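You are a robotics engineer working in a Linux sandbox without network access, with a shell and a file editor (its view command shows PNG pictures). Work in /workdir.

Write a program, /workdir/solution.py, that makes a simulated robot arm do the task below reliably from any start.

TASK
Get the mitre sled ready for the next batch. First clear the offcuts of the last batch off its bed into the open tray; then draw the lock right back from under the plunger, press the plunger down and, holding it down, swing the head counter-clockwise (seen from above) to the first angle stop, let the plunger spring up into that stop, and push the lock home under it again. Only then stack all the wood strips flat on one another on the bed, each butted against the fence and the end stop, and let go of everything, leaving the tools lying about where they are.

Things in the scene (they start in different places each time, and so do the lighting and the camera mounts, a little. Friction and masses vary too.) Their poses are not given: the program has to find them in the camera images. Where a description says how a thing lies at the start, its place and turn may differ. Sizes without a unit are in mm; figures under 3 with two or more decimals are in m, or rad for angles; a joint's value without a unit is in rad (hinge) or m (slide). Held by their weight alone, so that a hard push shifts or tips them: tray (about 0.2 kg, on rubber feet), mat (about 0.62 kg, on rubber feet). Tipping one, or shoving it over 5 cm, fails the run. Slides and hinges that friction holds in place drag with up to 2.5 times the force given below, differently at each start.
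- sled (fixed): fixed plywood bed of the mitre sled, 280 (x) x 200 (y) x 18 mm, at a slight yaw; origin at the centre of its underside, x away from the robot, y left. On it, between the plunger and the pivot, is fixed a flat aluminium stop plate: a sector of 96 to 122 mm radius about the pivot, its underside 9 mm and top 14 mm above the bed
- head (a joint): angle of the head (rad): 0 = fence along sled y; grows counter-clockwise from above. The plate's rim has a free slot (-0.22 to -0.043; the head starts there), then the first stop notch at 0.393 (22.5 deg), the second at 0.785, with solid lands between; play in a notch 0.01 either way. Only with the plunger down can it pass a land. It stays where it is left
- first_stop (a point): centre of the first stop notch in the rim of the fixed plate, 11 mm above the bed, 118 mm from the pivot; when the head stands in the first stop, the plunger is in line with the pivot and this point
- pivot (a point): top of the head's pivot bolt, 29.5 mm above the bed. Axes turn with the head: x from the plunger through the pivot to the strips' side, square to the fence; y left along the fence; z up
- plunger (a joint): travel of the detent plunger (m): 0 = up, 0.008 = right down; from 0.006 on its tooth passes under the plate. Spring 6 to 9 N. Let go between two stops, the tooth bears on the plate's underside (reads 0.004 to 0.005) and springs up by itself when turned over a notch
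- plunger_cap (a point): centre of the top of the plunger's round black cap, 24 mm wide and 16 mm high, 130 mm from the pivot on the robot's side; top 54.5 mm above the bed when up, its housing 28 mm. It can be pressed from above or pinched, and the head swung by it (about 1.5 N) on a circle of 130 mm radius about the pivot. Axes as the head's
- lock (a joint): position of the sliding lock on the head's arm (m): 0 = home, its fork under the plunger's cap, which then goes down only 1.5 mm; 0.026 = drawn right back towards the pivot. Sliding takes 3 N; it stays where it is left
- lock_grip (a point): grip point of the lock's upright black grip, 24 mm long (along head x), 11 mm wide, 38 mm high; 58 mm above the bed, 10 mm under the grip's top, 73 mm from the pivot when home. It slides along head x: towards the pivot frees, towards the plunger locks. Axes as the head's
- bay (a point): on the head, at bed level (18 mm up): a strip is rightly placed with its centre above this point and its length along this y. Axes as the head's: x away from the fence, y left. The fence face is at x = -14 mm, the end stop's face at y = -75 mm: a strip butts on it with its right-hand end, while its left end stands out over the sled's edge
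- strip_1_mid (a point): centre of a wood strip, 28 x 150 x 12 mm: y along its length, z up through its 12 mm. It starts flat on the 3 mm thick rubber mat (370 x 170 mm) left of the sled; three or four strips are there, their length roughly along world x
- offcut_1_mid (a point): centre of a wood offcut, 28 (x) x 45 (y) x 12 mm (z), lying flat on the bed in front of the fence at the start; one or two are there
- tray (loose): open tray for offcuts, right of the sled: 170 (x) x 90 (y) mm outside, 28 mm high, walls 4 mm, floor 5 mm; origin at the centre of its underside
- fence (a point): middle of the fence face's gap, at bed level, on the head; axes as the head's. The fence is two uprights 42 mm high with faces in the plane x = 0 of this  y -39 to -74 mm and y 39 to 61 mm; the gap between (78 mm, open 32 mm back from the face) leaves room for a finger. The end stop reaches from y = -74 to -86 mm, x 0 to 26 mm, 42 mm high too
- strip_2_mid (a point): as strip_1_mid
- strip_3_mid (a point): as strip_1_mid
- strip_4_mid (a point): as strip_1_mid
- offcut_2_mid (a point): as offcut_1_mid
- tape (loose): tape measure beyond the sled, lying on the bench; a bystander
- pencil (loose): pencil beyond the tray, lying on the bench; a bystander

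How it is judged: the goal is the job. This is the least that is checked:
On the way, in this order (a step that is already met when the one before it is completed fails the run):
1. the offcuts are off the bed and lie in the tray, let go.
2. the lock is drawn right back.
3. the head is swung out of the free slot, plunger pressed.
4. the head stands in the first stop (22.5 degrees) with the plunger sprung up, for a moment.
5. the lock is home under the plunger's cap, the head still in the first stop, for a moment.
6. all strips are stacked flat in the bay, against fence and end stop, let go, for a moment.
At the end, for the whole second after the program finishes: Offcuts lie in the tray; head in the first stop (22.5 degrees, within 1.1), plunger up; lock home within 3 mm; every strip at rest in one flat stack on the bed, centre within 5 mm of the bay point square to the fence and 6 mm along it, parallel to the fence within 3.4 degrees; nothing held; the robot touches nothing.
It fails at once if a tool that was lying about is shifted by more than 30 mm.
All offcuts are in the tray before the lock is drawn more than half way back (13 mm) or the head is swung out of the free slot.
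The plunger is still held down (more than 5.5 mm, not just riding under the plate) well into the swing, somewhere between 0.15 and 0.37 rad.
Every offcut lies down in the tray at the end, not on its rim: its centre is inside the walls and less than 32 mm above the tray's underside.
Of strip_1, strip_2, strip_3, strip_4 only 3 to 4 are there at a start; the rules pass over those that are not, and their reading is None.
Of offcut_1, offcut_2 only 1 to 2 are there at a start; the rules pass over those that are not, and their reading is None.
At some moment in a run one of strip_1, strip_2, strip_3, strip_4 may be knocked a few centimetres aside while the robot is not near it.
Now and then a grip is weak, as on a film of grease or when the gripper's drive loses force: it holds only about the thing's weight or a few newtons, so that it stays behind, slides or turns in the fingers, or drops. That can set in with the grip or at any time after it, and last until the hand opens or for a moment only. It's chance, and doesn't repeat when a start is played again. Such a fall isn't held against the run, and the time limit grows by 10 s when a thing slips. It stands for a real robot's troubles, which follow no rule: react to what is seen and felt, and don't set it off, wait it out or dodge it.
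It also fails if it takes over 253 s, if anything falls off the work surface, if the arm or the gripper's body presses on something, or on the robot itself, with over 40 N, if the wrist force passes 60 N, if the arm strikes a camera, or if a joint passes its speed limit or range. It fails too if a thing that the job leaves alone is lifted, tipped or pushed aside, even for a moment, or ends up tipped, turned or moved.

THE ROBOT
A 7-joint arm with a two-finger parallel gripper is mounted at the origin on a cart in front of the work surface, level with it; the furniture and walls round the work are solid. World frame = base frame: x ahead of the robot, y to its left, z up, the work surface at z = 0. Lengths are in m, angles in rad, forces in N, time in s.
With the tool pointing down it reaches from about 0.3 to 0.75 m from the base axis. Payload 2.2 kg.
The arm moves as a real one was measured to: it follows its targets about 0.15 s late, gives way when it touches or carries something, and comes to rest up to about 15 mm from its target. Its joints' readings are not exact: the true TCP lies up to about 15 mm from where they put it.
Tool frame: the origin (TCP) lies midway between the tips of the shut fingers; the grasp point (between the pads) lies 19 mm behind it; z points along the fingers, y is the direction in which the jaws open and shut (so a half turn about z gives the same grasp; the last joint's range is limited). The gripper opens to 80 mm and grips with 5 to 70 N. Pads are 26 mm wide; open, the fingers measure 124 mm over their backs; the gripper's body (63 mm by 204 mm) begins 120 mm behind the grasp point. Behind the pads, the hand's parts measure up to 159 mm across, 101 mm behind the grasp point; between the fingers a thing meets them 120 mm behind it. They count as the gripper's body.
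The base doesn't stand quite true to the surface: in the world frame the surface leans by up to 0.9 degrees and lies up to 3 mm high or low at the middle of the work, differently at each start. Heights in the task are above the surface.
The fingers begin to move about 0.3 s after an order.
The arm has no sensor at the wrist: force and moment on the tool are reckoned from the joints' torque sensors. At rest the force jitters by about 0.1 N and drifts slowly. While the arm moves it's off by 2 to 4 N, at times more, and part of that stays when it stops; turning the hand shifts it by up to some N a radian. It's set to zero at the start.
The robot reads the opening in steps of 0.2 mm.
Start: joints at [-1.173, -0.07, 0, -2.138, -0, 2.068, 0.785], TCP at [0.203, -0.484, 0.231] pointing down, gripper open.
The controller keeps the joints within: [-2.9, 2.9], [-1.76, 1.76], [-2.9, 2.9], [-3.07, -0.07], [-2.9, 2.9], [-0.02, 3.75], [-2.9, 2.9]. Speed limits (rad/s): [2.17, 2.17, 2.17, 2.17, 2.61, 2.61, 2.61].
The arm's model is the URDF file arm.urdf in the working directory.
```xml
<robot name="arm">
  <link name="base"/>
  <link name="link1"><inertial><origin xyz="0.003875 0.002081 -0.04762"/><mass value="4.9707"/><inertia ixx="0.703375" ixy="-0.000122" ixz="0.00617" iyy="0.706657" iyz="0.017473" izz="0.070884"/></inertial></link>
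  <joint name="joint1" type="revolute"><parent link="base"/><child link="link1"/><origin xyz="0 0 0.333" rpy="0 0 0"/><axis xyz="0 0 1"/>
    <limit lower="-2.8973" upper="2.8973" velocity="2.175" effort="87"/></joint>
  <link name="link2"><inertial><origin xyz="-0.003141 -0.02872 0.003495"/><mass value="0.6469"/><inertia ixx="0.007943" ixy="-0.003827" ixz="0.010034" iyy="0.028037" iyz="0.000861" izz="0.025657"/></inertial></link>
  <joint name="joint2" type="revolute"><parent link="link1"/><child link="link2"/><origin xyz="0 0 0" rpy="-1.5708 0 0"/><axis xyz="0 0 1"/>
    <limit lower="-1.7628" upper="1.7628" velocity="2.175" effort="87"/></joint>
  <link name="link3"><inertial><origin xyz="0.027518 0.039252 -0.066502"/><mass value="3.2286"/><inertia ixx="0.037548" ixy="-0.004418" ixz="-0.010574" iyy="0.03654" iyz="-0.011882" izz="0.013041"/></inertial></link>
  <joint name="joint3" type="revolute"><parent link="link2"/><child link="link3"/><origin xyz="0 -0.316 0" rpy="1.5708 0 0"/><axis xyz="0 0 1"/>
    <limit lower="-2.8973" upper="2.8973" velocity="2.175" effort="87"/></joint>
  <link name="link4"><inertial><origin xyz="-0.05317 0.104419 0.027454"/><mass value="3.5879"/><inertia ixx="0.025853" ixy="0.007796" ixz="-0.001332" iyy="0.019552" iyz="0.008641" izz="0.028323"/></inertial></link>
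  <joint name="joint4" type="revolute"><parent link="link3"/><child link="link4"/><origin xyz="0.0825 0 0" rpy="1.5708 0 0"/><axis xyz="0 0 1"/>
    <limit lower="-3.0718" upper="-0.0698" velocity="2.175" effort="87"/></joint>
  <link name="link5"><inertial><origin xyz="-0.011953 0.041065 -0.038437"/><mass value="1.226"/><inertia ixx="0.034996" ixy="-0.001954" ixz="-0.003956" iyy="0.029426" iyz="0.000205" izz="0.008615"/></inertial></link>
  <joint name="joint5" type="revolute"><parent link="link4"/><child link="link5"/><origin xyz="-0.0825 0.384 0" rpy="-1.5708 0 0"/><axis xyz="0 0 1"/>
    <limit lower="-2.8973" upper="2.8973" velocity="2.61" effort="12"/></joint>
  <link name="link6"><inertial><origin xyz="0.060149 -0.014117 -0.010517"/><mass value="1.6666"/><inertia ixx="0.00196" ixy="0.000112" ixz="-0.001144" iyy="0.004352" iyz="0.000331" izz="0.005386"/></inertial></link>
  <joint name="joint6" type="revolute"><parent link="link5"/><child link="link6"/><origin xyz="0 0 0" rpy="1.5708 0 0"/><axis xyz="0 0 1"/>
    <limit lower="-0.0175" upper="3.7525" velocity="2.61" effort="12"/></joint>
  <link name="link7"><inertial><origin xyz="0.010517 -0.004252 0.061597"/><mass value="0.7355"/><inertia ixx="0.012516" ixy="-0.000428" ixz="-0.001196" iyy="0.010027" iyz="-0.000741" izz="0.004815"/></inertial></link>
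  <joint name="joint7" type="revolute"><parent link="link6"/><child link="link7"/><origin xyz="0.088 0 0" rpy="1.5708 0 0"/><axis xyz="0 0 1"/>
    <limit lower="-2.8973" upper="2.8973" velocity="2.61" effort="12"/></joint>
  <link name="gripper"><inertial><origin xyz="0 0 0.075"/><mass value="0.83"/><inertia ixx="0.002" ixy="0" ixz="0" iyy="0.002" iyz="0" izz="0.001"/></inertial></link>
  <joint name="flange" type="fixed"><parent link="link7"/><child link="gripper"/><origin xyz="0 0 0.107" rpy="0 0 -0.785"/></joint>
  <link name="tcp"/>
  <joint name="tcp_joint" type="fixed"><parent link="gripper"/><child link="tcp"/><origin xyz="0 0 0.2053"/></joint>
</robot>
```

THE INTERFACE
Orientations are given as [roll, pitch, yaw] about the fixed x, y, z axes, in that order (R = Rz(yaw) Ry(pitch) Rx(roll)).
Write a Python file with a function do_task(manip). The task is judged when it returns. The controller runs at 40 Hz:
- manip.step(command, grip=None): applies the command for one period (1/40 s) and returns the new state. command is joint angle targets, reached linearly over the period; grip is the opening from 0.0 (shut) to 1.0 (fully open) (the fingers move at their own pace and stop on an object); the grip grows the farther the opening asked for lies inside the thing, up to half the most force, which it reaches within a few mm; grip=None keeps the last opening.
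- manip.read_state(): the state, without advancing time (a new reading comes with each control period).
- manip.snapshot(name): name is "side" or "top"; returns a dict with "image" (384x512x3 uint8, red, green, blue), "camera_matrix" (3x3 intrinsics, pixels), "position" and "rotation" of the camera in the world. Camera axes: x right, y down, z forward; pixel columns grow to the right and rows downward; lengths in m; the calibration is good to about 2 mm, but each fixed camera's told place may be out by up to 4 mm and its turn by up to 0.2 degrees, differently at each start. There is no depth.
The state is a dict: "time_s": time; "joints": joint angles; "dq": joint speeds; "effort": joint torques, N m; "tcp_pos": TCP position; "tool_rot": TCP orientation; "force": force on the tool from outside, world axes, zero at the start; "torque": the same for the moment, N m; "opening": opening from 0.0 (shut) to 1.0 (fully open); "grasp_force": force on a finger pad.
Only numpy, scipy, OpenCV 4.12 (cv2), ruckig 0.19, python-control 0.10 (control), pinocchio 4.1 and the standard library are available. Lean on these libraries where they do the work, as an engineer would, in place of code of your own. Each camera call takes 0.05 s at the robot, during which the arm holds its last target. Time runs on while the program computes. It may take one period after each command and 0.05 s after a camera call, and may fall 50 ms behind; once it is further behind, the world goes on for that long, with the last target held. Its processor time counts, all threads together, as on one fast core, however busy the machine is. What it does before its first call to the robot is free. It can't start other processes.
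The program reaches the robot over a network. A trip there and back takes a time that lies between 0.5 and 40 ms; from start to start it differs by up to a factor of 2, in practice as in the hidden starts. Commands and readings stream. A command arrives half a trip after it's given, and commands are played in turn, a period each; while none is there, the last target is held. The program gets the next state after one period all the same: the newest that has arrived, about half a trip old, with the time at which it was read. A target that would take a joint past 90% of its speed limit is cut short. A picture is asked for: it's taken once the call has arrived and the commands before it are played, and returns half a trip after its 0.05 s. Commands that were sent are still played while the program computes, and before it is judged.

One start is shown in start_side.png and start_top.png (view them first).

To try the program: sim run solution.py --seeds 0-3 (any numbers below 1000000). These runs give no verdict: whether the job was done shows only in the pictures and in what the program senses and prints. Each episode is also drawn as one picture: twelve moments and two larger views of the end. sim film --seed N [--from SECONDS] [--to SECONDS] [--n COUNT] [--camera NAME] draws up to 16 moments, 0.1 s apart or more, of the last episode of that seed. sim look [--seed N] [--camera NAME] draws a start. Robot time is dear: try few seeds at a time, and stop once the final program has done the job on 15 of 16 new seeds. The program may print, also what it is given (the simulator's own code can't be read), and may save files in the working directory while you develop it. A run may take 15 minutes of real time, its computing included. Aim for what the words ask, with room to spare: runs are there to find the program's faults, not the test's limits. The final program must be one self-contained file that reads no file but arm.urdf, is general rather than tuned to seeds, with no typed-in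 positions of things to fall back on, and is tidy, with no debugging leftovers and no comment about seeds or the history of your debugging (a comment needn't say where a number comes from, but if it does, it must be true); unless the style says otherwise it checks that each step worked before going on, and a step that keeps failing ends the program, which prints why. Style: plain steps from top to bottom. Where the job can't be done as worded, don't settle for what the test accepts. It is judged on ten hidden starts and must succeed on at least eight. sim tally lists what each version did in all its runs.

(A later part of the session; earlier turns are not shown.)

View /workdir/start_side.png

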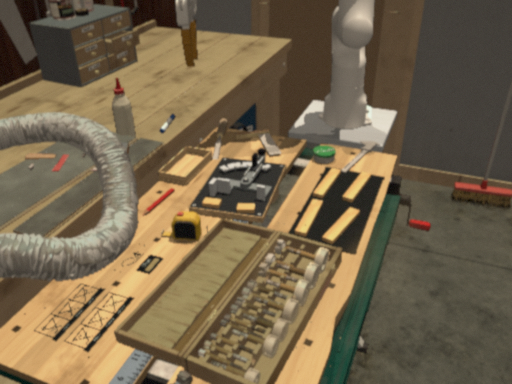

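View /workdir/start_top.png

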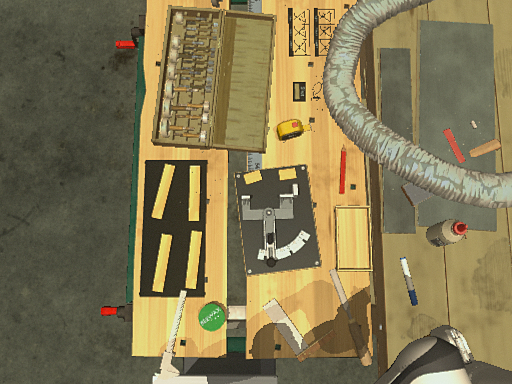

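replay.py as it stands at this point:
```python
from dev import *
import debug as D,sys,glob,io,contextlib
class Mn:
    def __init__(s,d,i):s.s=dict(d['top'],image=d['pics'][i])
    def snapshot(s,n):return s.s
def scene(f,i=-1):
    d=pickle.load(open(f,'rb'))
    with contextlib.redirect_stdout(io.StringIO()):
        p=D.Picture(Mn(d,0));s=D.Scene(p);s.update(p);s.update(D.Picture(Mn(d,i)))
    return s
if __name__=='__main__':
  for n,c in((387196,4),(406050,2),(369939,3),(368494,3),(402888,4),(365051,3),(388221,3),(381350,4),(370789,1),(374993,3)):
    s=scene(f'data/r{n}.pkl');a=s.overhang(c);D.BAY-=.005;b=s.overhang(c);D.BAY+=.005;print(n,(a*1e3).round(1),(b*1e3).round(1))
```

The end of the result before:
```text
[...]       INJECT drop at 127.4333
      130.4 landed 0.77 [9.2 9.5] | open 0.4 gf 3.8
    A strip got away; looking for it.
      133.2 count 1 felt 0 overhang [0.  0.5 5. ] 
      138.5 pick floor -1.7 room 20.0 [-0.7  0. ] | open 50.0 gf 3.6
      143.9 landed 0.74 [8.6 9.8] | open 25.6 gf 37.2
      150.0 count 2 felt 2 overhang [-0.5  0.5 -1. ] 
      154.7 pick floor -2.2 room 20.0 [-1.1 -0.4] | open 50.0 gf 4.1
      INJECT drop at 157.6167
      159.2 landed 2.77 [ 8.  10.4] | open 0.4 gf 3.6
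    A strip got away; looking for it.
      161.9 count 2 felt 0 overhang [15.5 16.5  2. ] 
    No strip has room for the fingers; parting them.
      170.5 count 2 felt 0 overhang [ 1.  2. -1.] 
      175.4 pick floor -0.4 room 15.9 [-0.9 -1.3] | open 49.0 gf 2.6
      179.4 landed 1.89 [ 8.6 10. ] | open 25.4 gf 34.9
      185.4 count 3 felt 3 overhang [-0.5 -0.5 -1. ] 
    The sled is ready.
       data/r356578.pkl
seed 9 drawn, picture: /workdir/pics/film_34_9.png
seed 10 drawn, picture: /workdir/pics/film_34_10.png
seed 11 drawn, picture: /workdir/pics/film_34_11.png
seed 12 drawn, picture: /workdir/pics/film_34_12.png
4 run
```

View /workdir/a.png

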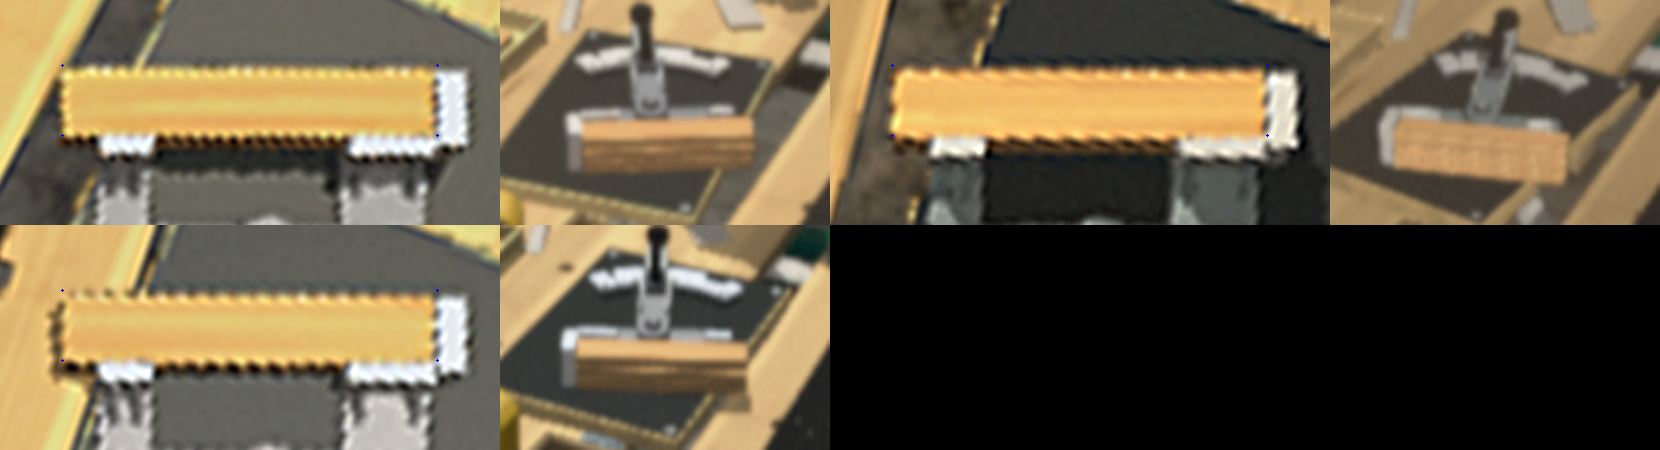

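```bash
cd /workdir; awk '/^seed 10: /,/^seed 11: /' o_9-12.txt | grep -e pieces | cut -c1-220; sim film --seed 12 --from 186 --to 187 --n 1 --camera side; cp $(ls -t pics/part*_12.png | head -1) c.png
```

View /workdir/pics/film_34_10.png

View /workdir/c.png

```text
       pieces [(0.99, [0.4352, 0.0647, 0.0712]), (0.98, [0.4391, 0.1545, 0.2156]), (0.99, [0.624, 0.1634, 0.0781]), (0.99, [0.6291, 0.0867, 0.1528])]
       pieces [(0.99, [0.6698, -0.2075, 1.4765]), (0.99, [0.6816, -0.116, 1.4676])]
       pieces [(0.96, [0.6132, -0.319, -0.4668]), (0.99, [0.6816, -0.1159, 1.4674])]
       pieces [(0.96, [0.6129, -0.3189, -0.4652])]
       pieces []
       pieces [(0.99, [0.4353, 0.0647, 0.0712]), (0.99, [0.475, 0.1458, 0.2159]), (0.98, [0.6294, 0.1634, 0.1066]), (0.99, [0.6291, 0.0867, 0.1526])]
       pieces [(0.99, [0.4353, 0.0647, 0.0712]), (0.99, [0.475, 0.1458, 0.2159]), (0.98, [0.6294, 0.1634, 0.1066]), (0.99, [0.6291, 0.0867, 0.1526])]
       pieces [(0.98, [0.4749, 0.1457, 0.2168]), (0.98, [0.6294, 0.1634, 0.1066]), (0.98, [0.5094, -0.0091, -0.5557]), (0.99, [0.6292, 0.0866, 0.1529])]
       pieces [(0.98, [0.475, 0.1457, 0.2167]), (0.98, [0.6294, 0.1634, 0.1081]), (0.99, [0.6291, 0.0866, 0.1521])]
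       pieces [(0.98, [0.4749, 0.1457, 0.2168]), (0.98, [0.6294, 0.1634, 0.1066]), (0.94, [0.6543, -0.0903, -1.3083])]
       pieces [(0.99, [0.4592, 0.0569, -0.0181]), (0.98, [0.475, 0.1457, 0.217]), (0.98, [0.6294, 0.1634, 0.1066])]
       pieces [(0.99, [0.4595, 0.0569, -0.0185]), (0.98, [0.4749, 0.1457, 0.2156]), (0.98, [0.6294, 0.1634, 0.1069])]
       pieces [(0.98, [0.475, 0.1457, 0.2167]), (0.98, [0.6294, 0.1634, 0.107])]
       pieces [(0.98, [0.6292, 0.1634, 0.1074])]
       pieces [(0.71, [0.344, -0.237, 0.015])]
       pieces [(0.72, [0.3445, -0.2374, 0.016])]
       pieces [(0.71, [0.3549, -0.2375, 0.0171])]
       pieces [(0.71, [0.343, -0.238, 0.0257])]
picture: /workdir/pics/part_2_12.png
```

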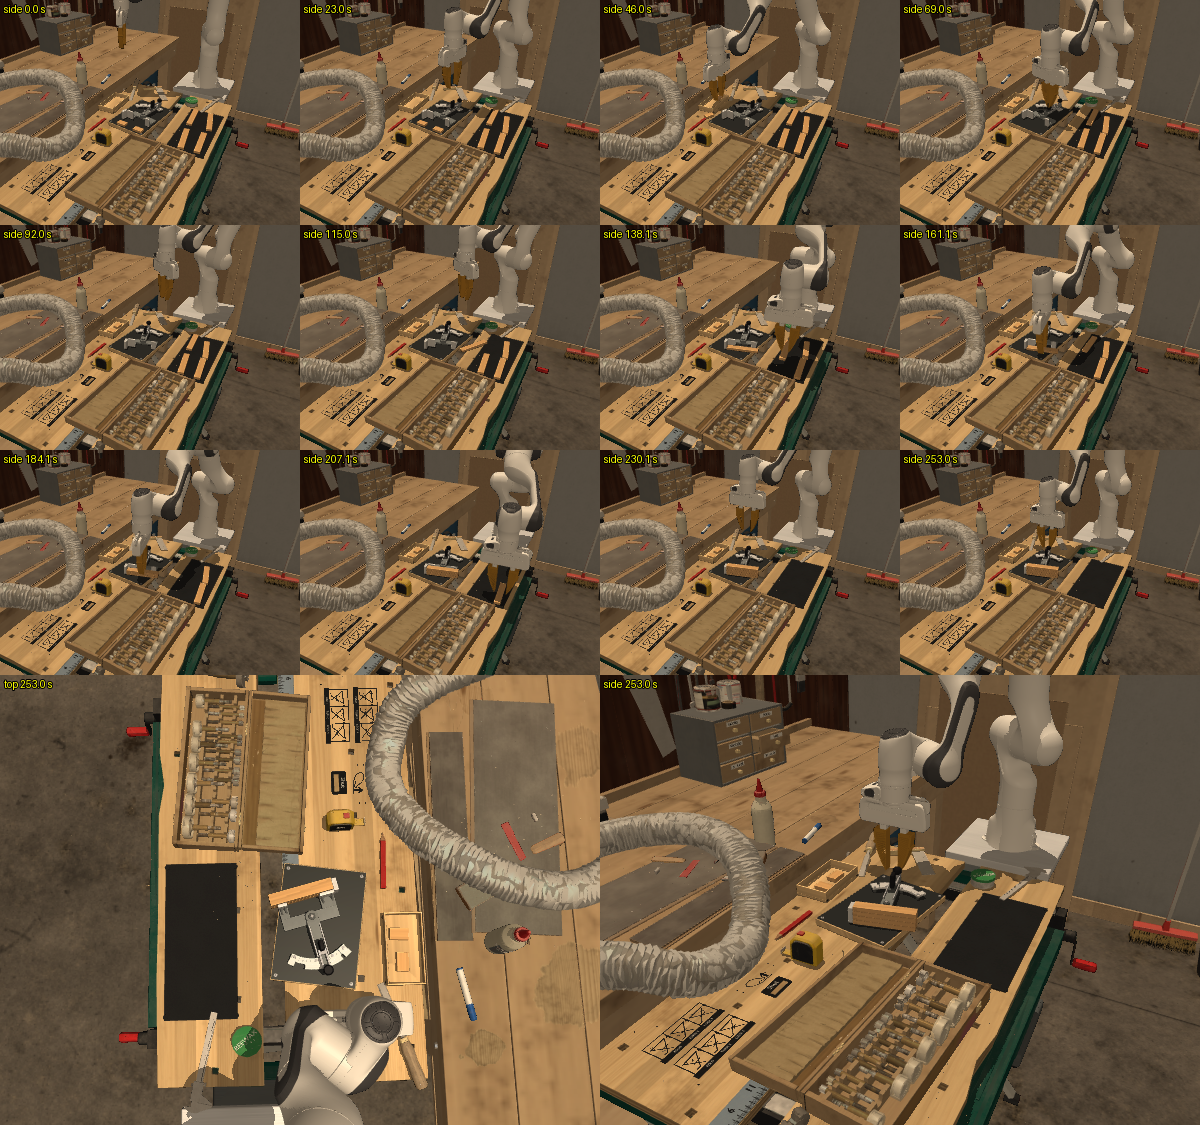

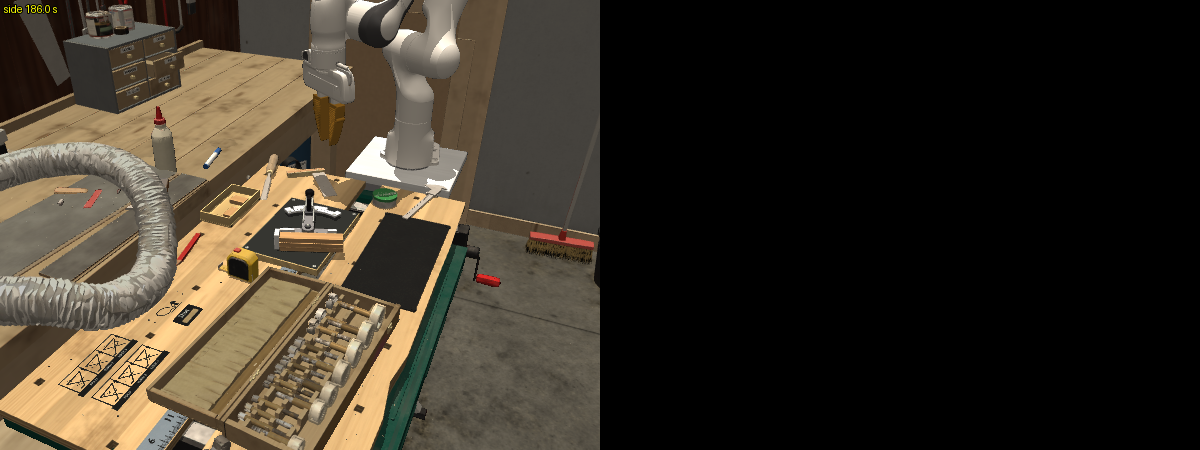

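```bash
cd /workdir; python3 - <<'E'
from replay import *
o=[]
for f in sorted(glob.glob('data/r*.pkl'))[:12]:
    s=scene(f);a,b=s.first.rgb,s.picture.rgb;g=np.median((a+1)/(b+1),axis=(0,1));print(f,g.round(3))
    d=(128+8*(b*g-a))[130:384,110:400];w=np.repeat(s.wood[130:384,110:400,None]*255,3,2);o.append(np.hstack([d,w]))
save('a.png',np.vstack([np.hstack(o[i:i+3]) for i in range(0,12,3)]))
c=cv2.imread('c.png');cv2.imwrite('b.png',cv2.resize(c[200:280,250:370],None,fx=7,fy=7,interpolation=cv2.INTER_CUBIC))
E
```

View /workdir/a.png

View /workdir/b.png

```text
data/r356578.pkl [0.972 0.969 0.968]
data/r358737.pkl [0.974 0.973 0.972]
data/r365051.pkl [0.973 0.971 0.97 ]
data/r368494.pkl [0.975 0.973 0.972]
data/r369939.pkl [0.975 0.973 0.972]
data/r370789.pkl [0.987 0.985 0.984]
data/r374993.pkl [0.977 0.974 0.973]
data/r381350.pkl [0.957 0.957 0.956]
data/r387196.pkl [0.964 0.962 0.96 ]
data/r388221.pkl [0.962 0.962 0.961]
data/r391359.pkl [0.997 0.996 0.996]
data/r402888.pkl [0.962 0.96  0.958]
```

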